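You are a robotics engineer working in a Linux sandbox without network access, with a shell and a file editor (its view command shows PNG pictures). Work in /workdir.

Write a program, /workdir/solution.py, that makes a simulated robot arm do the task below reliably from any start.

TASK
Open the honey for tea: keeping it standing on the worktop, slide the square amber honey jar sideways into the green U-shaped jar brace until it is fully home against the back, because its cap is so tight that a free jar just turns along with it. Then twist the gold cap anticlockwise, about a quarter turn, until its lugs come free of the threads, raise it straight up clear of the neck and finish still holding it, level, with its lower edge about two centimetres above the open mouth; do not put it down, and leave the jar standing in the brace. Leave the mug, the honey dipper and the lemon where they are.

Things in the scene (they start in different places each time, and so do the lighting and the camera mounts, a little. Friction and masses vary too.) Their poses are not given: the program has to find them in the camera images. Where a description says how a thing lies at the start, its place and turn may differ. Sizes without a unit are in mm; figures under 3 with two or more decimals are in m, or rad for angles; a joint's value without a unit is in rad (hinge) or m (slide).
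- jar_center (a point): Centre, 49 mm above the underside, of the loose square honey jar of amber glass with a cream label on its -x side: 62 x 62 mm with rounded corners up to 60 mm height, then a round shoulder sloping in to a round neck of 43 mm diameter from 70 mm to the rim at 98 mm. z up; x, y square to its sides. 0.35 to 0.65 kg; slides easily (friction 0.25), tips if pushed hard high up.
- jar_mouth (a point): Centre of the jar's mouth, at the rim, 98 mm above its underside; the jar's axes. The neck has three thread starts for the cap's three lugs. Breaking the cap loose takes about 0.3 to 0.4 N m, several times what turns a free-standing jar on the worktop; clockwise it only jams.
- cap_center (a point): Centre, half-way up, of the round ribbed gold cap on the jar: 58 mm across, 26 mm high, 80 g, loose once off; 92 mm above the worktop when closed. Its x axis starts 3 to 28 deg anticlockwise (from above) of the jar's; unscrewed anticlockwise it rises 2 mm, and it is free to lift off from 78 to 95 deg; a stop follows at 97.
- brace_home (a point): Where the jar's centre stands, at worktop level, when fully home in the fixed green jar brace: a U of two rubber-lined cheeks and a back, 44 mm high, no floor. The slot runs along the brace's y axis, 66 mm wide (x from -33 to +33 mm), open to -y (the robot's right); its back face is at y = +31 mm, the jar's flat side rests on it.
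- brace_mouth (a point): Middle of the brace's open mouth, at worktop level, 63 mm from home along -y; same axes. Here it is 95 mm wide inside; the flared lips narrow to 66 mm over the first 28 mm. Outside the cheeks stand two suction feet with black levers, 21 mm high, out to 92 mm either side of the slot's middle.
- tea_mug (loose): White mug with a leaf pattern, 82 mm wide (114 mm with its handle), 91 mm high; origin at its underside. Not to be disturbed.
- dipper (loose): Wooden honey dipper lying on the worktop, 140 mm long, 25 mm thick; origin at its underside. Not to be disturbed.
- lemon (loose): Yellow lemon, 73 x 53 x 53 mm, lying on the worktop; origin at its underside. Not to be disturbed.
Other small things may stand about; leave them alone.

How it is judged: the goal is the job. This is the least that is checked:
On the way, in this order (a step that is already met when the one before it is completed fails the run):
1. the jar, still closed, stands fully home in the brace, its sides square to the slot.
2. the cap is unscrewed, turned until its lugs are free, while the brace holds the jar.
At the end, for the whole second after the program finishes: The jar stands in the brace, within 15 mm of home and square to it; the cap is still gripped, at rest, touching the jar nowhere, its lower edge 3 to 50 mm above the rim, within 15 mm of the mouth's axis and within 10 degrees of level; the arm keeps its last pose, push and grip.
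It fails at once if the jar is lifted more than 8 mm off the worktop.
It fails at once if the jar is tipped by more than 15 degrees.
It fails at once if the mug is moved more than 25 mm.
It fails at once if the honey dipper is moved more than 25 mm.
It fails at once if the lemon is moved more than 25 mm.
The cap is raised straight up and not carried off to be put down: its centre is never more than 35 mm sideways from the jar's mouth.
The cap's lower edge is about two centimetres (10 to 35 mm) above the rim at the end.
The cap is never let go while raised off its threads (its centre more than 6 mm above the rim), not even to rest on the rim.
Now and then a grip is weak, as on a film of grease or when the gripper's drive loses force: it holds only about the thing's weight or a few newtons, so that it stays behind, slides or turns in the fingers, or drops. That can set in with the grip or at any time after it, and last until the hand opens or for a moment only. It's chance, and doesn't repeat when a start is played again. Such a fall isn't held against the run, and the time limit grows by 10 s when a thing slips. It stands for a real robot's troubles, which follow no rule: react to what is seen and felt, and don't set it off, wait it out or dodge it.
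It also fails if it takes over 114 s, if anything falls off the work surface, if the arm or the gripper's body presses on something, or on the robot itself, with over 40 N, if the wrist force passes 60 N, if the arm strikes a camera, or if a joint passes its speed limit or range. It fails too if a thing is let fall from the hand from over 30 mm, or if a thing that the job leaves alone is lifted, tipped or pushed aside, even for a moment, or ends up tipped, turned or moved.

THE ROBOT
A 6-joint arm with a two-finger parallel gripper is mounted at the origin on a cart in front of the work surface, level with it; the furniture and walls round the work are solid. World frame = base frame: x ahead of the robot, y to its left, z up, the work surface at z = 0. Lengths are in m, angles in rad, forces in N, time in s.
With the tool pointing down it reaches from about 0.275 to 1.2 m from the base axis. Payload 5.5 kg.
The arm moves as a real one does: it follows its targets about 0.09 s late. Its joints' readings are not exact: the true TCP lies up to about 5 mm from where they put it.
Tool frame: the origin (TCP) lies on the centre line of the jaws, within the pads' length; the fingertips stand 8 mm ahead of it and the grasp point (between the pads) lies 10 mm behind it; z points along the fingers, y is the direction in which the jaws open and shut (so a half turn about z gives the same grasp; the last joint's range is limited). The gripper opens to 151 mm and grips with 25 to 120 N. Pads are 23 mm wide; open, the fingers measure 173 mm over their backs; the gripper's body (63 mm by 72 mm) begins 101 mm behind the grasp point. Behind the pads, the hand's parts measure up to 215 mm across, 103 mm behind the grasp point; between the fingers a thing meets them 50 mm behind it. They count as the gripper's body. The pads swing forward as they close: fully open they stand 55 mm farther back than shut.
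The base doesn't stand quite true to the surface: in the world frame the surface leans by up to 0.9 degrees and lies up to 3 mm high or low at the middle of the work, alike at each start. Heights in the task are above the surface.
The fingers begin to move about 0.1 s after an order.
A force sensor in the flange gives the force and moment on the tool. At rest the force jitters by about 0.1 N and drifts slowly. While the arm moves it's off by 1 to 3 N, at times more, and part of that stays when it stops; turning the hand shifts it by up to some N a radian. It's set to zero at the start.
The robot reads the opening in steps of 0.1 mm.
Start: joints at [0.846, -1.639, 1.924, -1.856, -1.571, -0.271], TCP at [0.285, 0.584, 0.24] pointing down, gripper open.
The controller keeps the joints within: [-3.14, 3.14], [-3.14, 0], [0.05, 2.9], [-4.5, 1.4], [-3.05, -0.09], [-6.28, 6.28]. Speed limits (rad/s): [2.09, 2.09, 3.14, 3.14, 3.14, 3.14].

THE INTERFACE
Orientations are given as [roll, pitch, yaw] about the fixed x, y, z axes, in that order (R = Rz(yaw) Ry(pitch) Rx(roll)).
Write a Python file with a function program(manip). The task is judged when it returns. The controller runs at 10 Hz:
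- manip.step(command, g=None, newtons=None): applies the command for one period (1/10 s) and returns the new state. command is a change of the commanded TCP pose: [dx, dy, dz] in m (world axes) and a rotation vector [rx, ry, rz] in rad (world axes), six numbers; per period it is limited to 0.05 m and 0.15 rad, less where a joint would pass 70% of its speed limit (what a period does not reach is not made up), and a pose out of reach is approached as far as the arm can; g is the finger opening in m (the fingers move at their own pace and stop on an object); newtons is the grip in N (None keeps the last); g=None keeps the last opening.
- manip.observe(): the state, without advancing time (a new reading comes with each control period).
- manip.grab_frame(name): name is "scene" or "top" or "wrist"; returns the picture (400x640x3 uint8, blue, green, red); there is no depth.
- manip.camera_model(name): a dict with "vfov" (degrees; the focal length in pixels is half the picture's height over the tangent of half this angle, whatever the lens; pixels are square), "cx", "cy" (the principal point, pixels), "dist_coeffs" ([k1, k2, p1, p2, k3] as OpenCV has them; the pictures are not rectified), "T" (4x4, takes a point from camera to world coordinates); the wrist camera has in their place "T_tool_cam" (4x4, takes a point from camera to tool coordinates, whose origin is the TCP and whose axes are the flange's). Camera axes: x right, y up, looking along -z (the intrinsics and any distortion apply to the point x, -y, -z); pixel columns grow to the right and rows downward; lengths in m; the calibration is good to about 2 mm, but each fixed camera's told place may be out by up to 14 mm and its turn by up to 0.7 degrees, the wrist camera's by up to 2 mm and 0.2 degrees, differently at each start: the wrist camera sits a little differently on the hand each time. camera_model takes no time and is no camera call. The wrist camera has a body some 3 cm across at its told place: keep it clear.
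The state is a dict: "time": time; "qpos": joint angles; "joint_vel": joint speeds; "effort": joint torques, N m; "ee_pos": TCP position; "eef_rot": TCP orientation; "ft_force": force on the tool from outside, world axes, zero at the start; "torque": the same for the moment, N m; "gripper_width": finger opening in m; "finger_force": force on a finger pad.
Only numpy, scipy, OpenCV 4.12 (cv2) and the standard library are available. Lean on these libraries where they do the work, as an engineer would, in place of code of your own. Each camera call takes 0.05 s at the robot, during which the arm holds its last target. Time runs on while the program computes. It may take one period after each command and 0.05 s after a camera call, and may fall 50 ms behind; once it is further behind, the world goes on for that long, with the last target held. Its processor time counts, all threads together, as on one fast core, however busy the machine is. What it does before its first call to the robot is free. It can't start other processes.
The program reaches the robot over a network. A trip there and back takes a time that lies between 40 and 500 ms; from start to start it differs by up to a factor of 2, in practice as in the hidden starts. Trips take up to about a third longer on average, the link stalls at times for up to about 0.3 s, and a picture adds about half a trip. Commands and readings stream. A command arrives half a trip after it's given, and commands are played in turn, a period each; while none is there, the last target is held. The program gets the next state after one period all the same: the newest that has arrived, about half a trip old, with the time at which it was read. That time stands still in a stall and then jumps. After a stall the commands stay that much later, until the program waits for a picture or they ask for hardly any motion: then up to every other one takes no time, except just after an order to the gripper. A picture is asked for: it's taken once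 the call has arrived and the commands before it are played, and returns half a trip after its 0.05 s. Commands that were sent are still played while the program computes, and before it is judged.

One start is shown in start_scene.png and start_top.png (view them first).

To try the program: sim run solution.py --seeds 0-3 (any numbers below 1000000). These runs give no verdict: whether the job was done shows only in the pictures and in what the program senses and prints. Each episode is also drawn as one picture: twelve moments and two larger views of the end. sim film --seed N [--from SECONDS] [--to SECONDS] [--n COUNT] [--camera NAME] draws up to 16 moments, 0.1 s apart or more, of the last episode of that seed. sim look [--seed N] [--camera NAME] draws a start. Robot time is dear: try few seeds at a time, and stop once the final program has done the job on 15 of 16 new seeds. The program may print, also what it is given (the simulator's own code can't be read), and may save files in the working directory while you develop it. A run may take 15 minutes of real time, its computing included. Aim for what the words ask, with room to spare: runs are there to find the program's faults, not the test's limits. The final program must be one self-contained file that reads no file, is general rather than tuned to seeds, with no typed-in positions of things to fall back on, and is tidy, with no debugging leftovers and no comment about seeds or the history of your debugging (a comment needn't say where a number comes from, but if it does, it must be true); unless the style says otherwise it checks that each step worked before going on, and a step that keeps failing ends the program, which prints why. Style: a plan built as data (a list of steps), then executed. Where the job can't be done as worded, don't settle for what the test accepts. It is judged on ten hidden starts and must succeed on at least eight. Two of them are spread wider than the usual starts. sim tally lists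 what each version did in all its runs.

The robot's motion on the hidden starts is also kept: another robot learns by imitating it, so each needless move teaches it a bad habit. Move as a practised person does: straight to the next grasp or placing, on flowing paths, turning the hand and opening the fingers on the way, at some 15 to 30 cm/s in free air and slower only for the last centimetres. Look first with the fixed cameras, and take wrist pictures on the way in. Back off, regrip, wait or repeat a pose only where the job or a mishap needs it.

View /workdir/start_scene.png

View /workdir/start_top.png

```bash
cd /workdir; ls -la; sim --help; sim run --help; sim look --help; sim film --help; nproc; python3 -V
```

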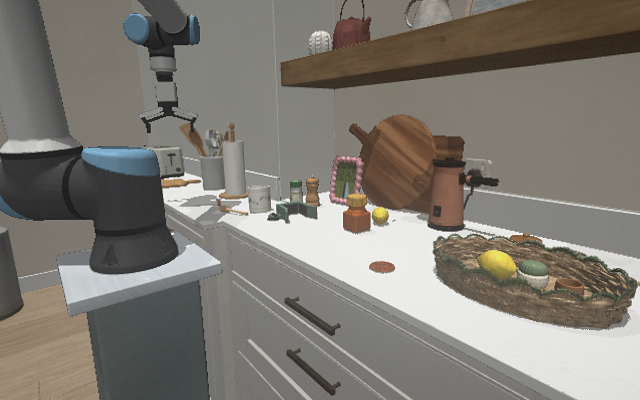

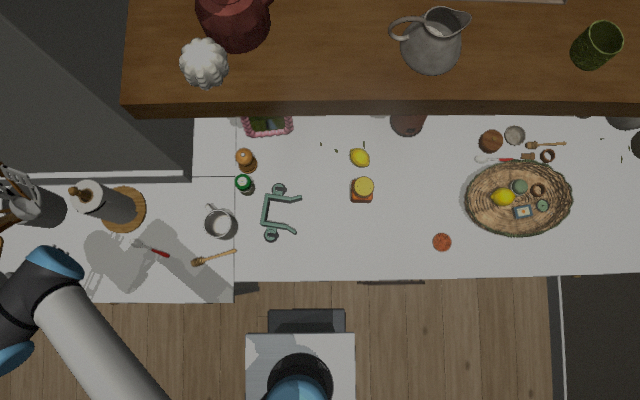

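```text
total 776
drwxr-xr-x  3 agent agent   4096 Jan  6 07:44 .
drwxr-xr-x 23 root  root    4096 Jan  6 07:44 ..
drwxr-xr-x  2 agent agent   4096 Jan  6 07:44 pics
-rw-r--r--  1 agent agent 383479 Jan  1  1970 start_scene.png
-rw-r--r--  1 agent agent 396453 Jan  1  1970 start_top.png
usage: sim [-h] {run,look,film,tally} ...

positional arguments:
  {run,look,film,tally}

options:
  -h, --help            show this help message and exit
usage: sim run [-h] [--seeds SEEDS] [--film] program

positional arguments:
  program

options:
  -h, --help     show this help message and exit
  --seeds SEEDS
  --film
usage: sim look [-h] [--seed SEED] [--camera CAMERA]

options:
  -h, --help       show this help message and exit
  --seed SEED
  --camera CAMERA
usage: sim film [-h] [--seed SEED] [--from START] [--to STOP] [--n N]
                [--camera CAMERA]

options:
  -h, --help       show this help message and exit
  --seed SEED
  --from START
  --to STOP
  --n N
  --camera CAMERA
4
Python 3.13.15
```

```bash
cd /workdir; cat > probe.py <<'E'
import numpy as np, cv2, pickle, time, os
def program(manip):
    s=manip.observe()
    d={'s':s}
    for n in ('scene','top','wrist'):
        d[n]=manip.grab_frame(n); d[n+'_m']=manip.camera_model(n)
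        print(n,d[n+'_m'],manip.observe()['time'])
    print(s)
    os.makedirs('data',exist_ok=True)
    pickle.dump(d,open('data/p%d.pkl'%len([f for f in os.listdir('data') if f.startswith('p')]),'wb'))
E
sim run probe.py --seeds 0; for s in 1 2 3 4 5 6; do sim look --seed $s --camera top; done; ls pics data
```

```text
seed 0: ran (2.91 s)
  peaks (forces smoothed over 0.04 s; joint_speed as a share of its limit): {'wrist_N': 0.04, 'joint_speed': 0.0}
  printed:
    scene {'vfov': 57.797078417080094, 'cx': 318.5216006713142, 'cy': 199.15910384856906, 'dist_coeffs': array([0.02856778, 0.        , 0.        , 0.        , 0.        ]), 'T': array([[ 0.79292841,  0.15910435, -0.58817544, -0.16093658],
           [-0.60772306,  0.13677976, -0.78228127, -0.94526638],
           [-0.04401385,  0.97774082,  0.20514794,  0.32481025],
           [ 0.        ,  0.        ,  0.        ,  1.        ]])} 0.3583
    top {'vfov': 46.72721778722736, 'cx': 317.5541777809523, 'cy': 203.44756089996147, 'dist_coeffs': array([-0.10913377,  0.        ,  0.        ,  0.        ,  0.        ]), 'T': array([[-3.07165171e-03,  9.87768335e-01, -1.55898306e-01,
             3.21294816e-01],
           [-9.99995267e-01, -3.00625757e-03,  6.55242079e-04,
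            -2.86878481e-02],
           [ 1.78556913e-04,  1.55899581e-01,  9.87772893e-01,
             1.38767818e+00],
           [ 0.00000000e+00,  0.00000000e+00,  0.00000000e+00,
             1.00000000e+00]])} 0.9333
    wrist {'vfov': 48.81521976323773, 'cx': 314.82404192508443, 'cy': 191.30642737752157, 'dist_coeffs': array([-0.10233927,  0.        ,  0.        ,  0.        ,  0.        ]), 'T_tool_cam': array([[ 8.66837879e-04,  9.41898198e-01,  3.35897356e-01,
             9.11757606e-02],
           [ 9.99999606e-01, -7.52693429e-04, -4.70015470e-04,
             1.88252313e-02],
           [-1.89878992e-04,  3.35897631e-01, -9.41898479e-01,
            -2.15387093e-01],
           [ 0.00000000e+00,  0.00000000e+00,  0.00000000e+00,
             1.00000000e+00]])} 1.4167
    {'time': 0.0, 'qpos': array([ 0.84598719, -1.63870695,  1.92422442, -1.85629517, -1.57080042,
           -0.27103343]), 'joint_vel': array([ 1.35248805e-03, -8.15212464e-04, -2.73117594e-03, -1.38442087e-03,
           -2.41030964e-03,  2.67190366e-05]), 'effort': array([-3.85907089e-01, -4.02122696e+01, -4.71747395e+01, -4.53193796e+00,
           -2.79918915e-02,  5.00145808e-03]), 'ee_pos': array([0.2849587 , 0.58420847, 0.23999834]), 'eef_rot': array([-3.14159161e+00,  1.90430174e-05,  1.11702062e+00]), 'ft_force': array([0., 0., 0.]), 'torque': array([-3.20908995e-05, -4.51529208e-04,  2.73134714e-04]), 'finger_force': 0.0, 'gripper_width': 0.1508}
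1 run
picture: /workdir/pics/look_1.png
picture: /workdir/pics/look_2.png
picture: /workdir/pics/look_3.png
picture: /workdir/pics/look_4.png
picture: /workdir/pics/look_5.png
picture: /workdir/pics/look_6.png
data:
p0.pkl

pics:
look_1.png
look_2.png
look_3.png
look_4.png
look_5.png
look_6.png
```

```bash
cd /workdir; sim run probe.py --seeds 1-11 | grep -E "seed|time"| cut -c1-100; python3 -c "
import cv2,pickle,numpy as np,glob
print(cv2.imread('pics/look_1.png').shape)
D=[pickle.load(open('data/p%d.pkl'%i,'rb')) for i in range(12)]
for n in ('top','scene','wrist'):
  cv2.imwrite('pics/m_%s.png'%n,np.vstack([np.hstack([d[n] for d in D[i*3:i*3+3]]) for i in range(4)]))
"
```

View /workdir/pics/m_top.png

View /workdir/pics/m_scene.png

View /workdir/pics/m_wrist.png

```text
seed 1: ran (2.7 s)
    {'time': 0.0, 'qpos': array([ 0.84600277, -1.63869267,  1.92420269, -1.85631068, -1.57079602,
seed 2: ran (2.51 s)
    {'time': 0.0, 'qpos': array([ 0.84602374, -1.63869214,  1.92421271, -1.85629662, -1.57081297,
seed 3: ran (2.51 s)
    {'time': 0.0, 'qpos': array([ 0.84600863, -1.63869494,  1.92419715, -1.85629839, -1.57077505,
seed 4: ran (2.83 s)
    {'time': 0.0, 'qpos': array([ 0.84600644, -1.63869201,  1.92420831, -1.8562859 , -1.57079277,
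seed 5: ran (2.73 s)
    {'time': 0.0, 'qpos': array([ 0.8460098 , -1.63870854,  1.92420426, -1.85632215, -1.57078981,
seed 6: ran (2.95 s)
    {'time': 0.0, 'qpos': array([ 0.84598579, -1.63871109,  1.9242037 , -1.85630508, -1.57081815,
seed 7: ran (3.58 s)
    {'time': 0.0, 'qpos': array([ 0.8459915 , -1.63869148,  1.92420038, -1.85632814, -1.57079264,
seed 8: ran (3.06 s)
    {'time': 0.0, 'qpos': array([ 0.84600375, -1.6387022 ,  1.92417592, -1.85628785, -1.57078197,
seed 9: ran (3.05 s)
    {'time': 0.0, 'qpos': array([ 0.8460225 , -1.63871465,  1.92422849, -1.85626881, -1.57081737,
seed 10: ran (3.43 s)
    {'time': 0.0, 'qpos': array([ 0.84600257, -1.63867646,  1.92420405, -1.85628712, -1.57078831,
seed 11: ran (3.29 s)
    {'time': 0.0, 'qpos': array([ 0.8460216 , -1.63869795,  1.92418211, -1.8563378 , -1.57078792,
(400, 640, 3)
```

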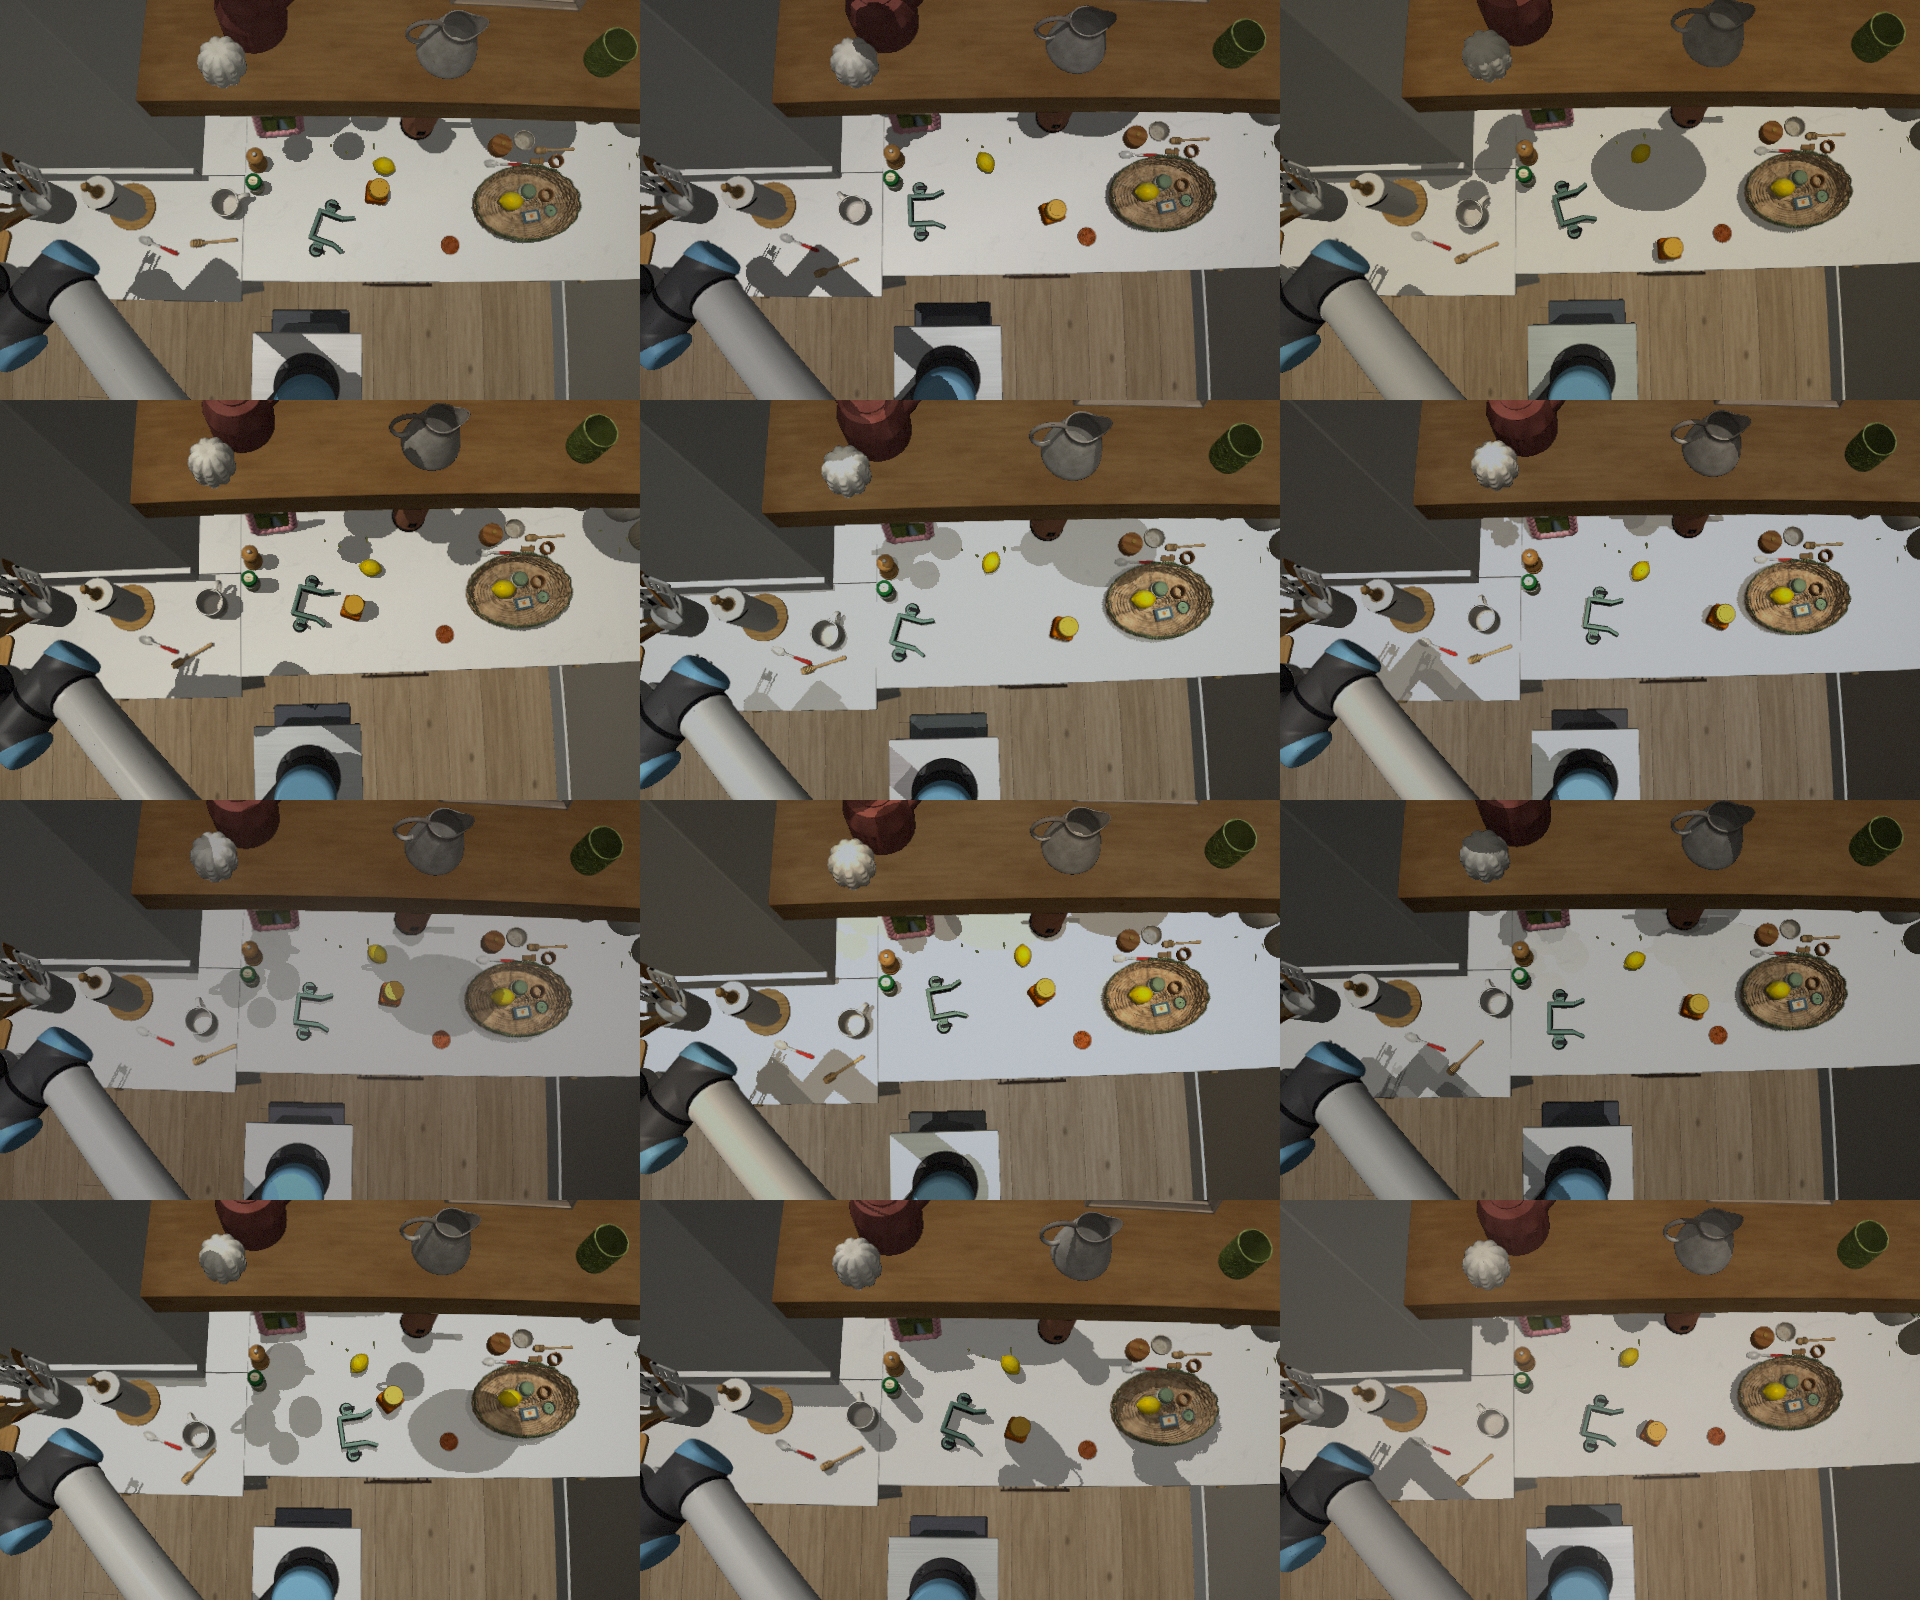

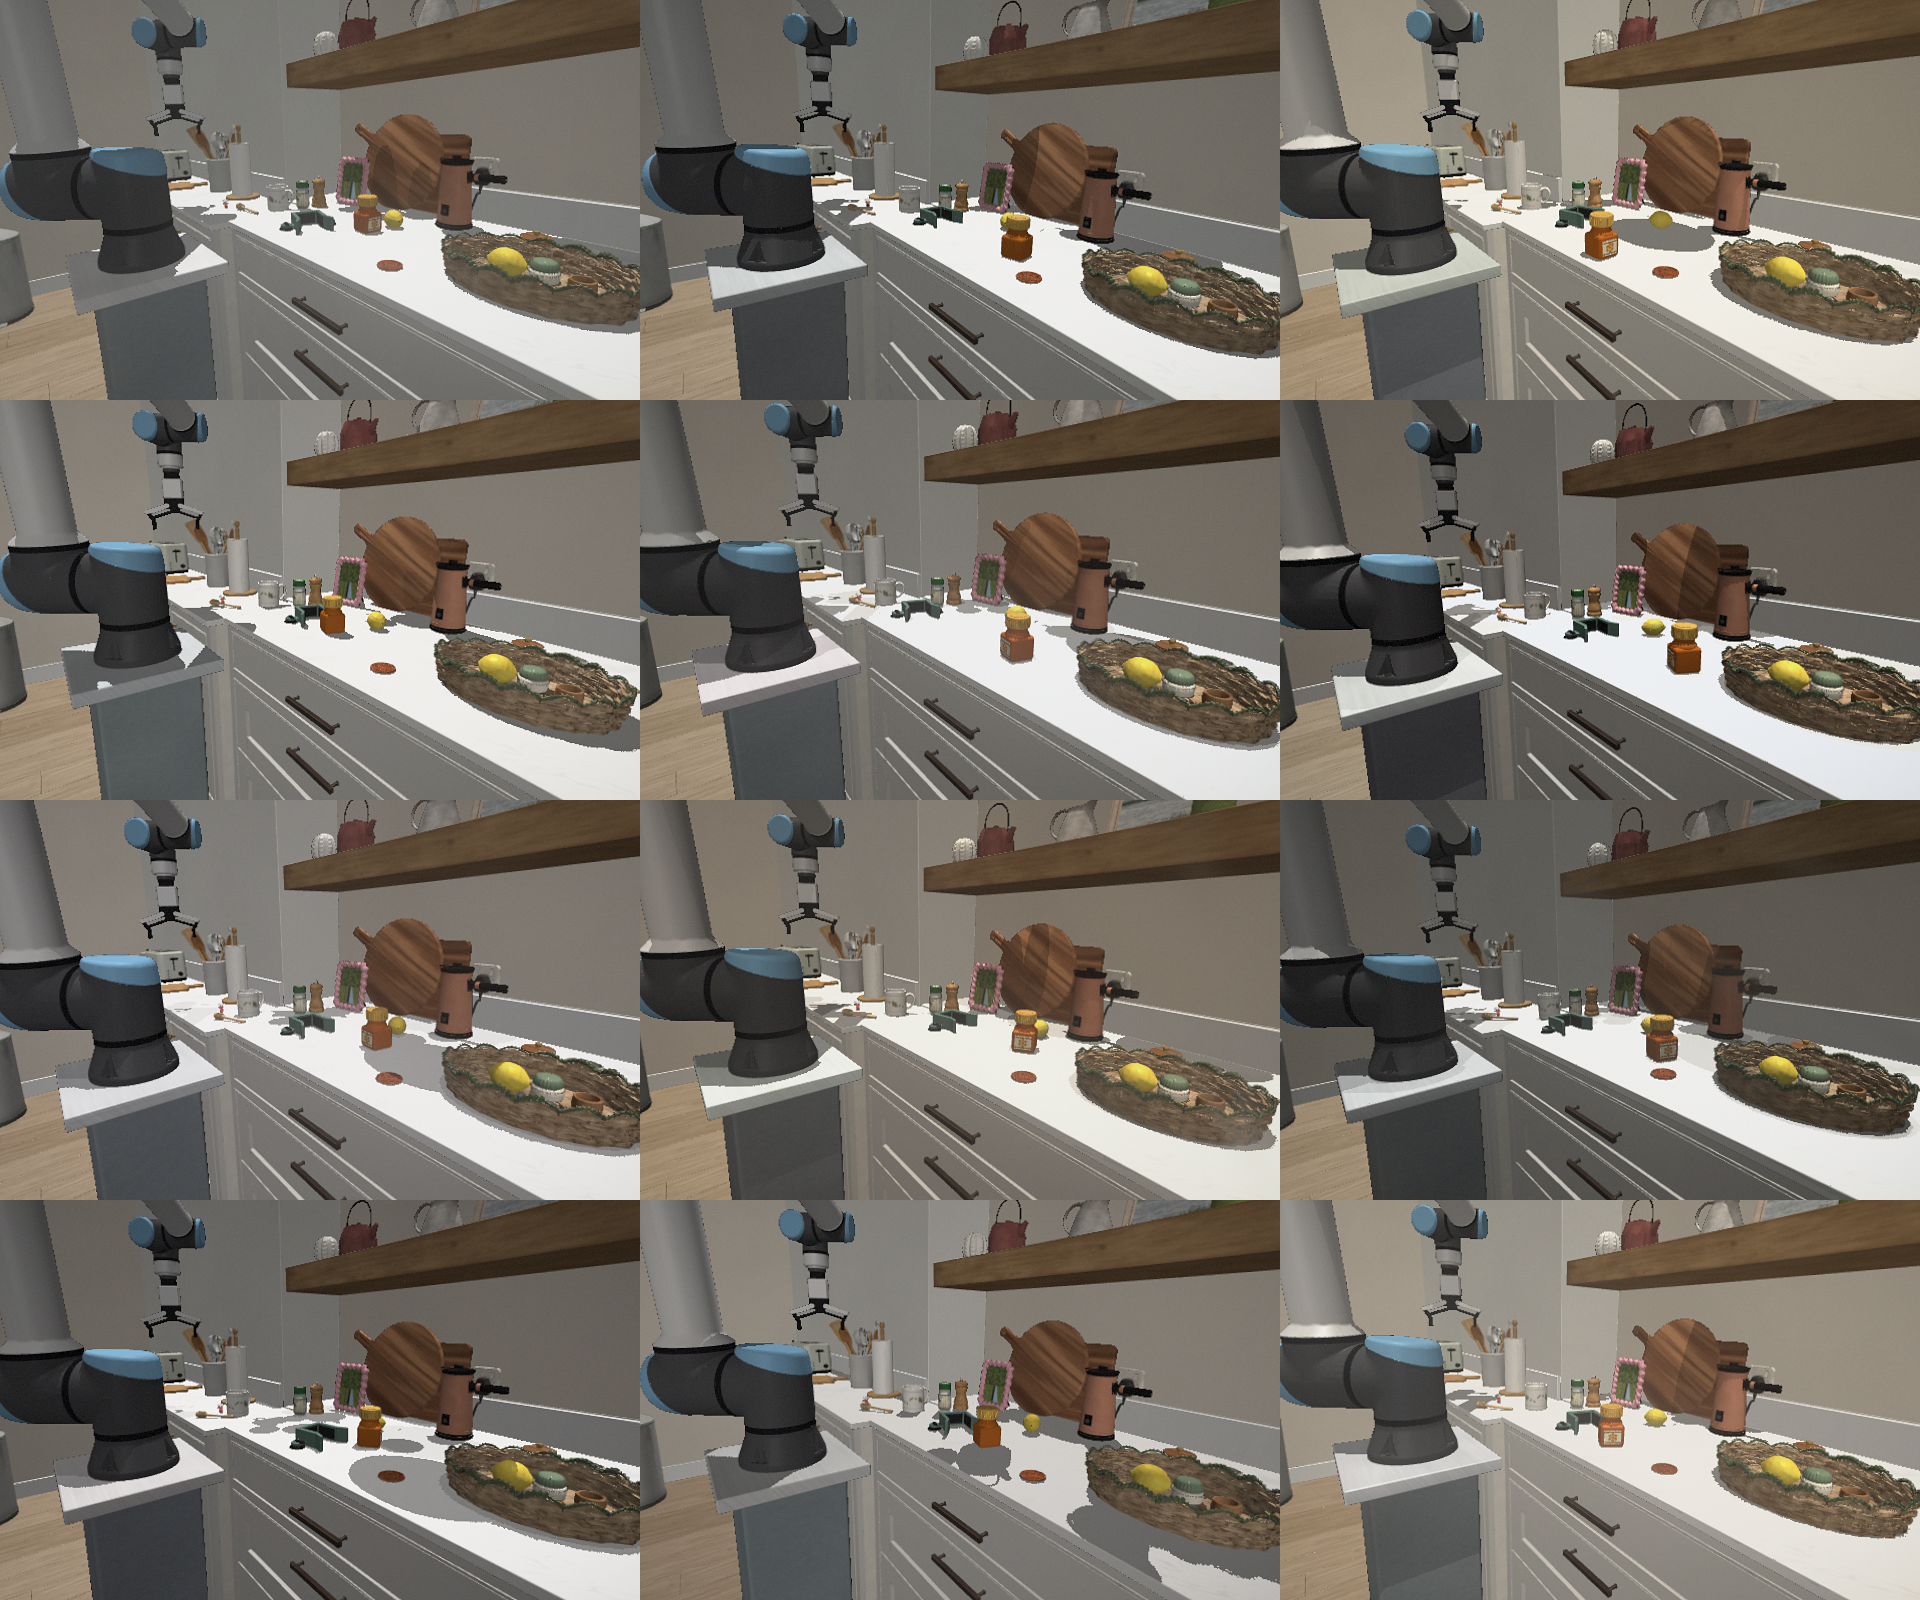

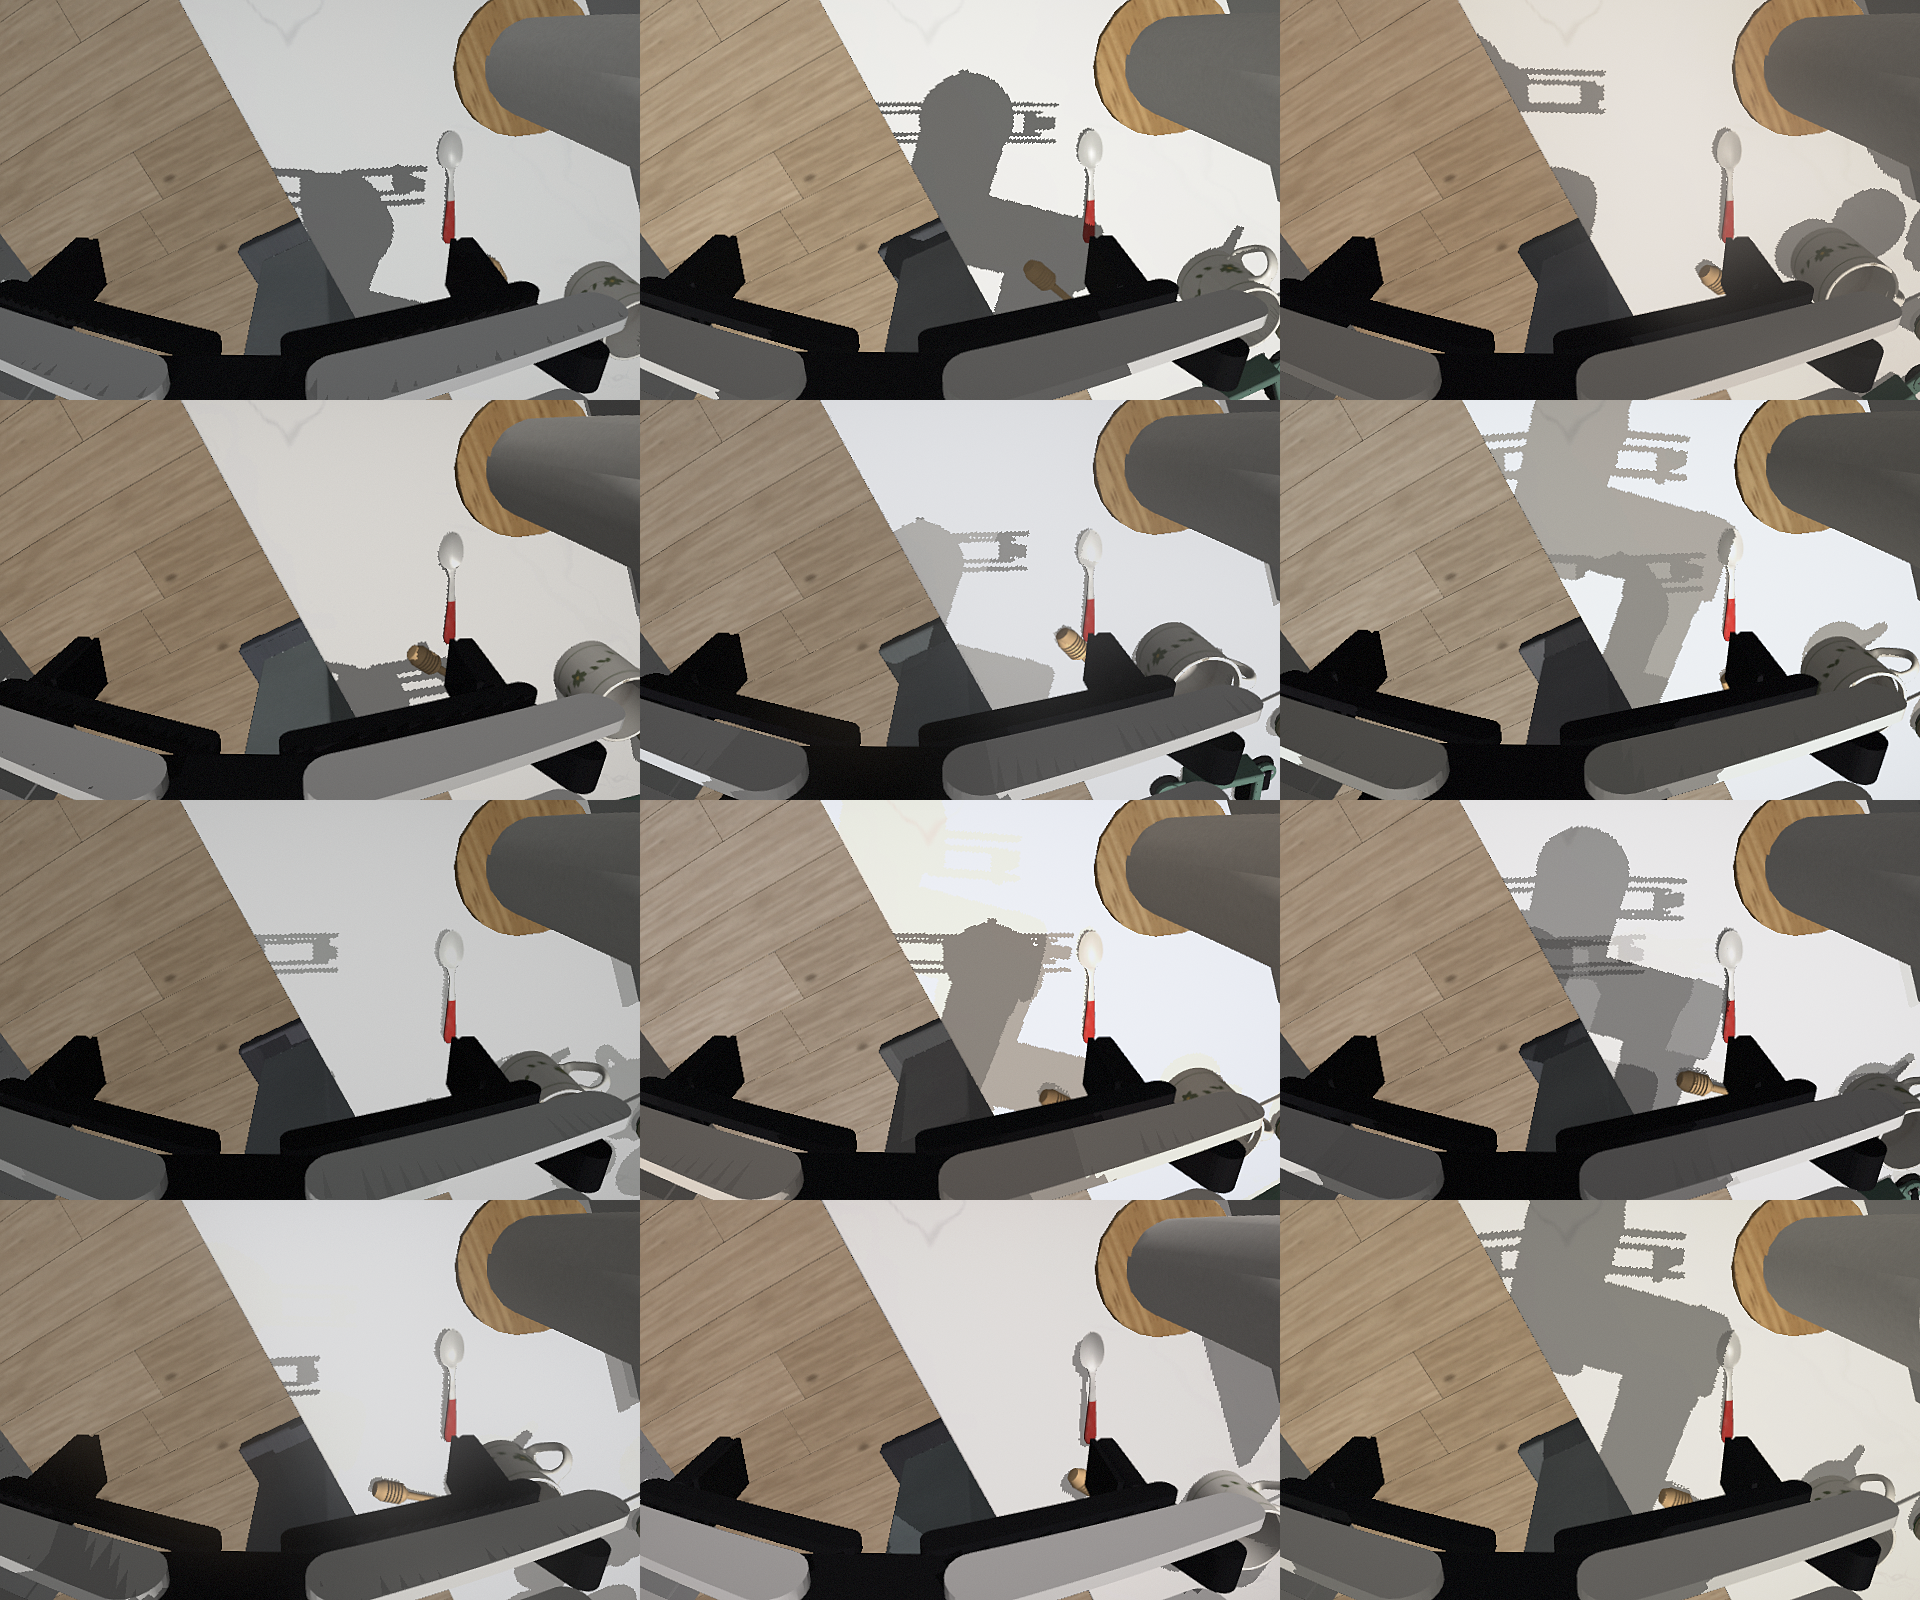

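```bash
cd /workdir; cat > util.py <<'E'
import numpy as np, cv2, pickle
from scipy.spatial.transform import Rotation as Rot
def K(m):
    f=200/np.tan(np.radians(m['vfov'])/2); return np.array([[f,0,m['cx']],[0,f,m['cy']],[0,0,1]])
def proj(m,T,P):
    P=np.asarray(P,float); c=(P-T[:3,3])@T[:3,:3]*[1,-1,-1]
    x=c[...,:2]/c[...,2:]; r=(x**2).sum(-1,keepdims=True)
    k=K(m); return x*(1+m['dist_coeffs'][0]*r)*k[0,0]+k[:2,2]
def ortho(img,m,T,z,x0,x1,y0,y1,res):
    X,Y=np.meshgrid(np.arange(x1,x0,-res),np.arange(y1,y0,-res),indexing='ij')
    uv=proj(m,T,np.stack([X,Y,0*X+z],-1)).astype(np.float32)
    return cv2.remap(img,uv[...,0],uv[...,1],cv2.INTER_CUBIC)
def tool(s):
    T=np.eye(4);T[:3,:3]=Rot.from_euler('xyz',s['eef_rot']).as_matrix();T[:3,3]=s['ee_pos'];return T
E
python3 -c "
from util import *
D=[pickle.load(open('data/p%d.pkl'%i,'rb')) for i in range(12)]
I=[ortho(d['top'],d['top_m'],d['top_m']['T'],.044,.3,.7,-.45,.3,.00125) for d in D]
cv2.imwrite('pics/o.png',np.vstack([np.hstack(I[i*3:i*3+3]) for i in range(4)]))
for d in D[:4]: print(d['top_m']['T'][:3,3],d['top_m']['vfov'],d['wrist_m']['T_tool_cam'][:3,3],d['wrist_m']['vfov'],d['wrist_m']['dist_coeffs'])
"
```

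View /workdir/pics/o.png

```text
[ 0.32129482 -0.02868785  1.38767818] 46.72721778722736 [ 0.09117576  0.01882523 -0.21538709] 48.81521976323773 [-0.10233927  0.          0.          0.          0.        ]
[ 0.31893152 -0.04766558  1.40787003] 46.72721778722736 [ 0.09117586  0.0188255  -0.21538682] 48.81521976323773 [-0.10233927  0.          0.          0.          0.        ]
[ 0.3110965  -0.03634331  1.37690719] 46.72721778722736 [ 0.09117569  0.01882557 -0.21538669] 48.81521976323773 [-0.10233927  0.          0.          0.          0.        ]
[ 0.30466283 -0.04774713  1.41474698] 46.72721778722736 [ 0.09117628  0.01882613 -0.21538625] 48.81521976323773 [-0.10233927  0.          0.          0.          0.        ]
```

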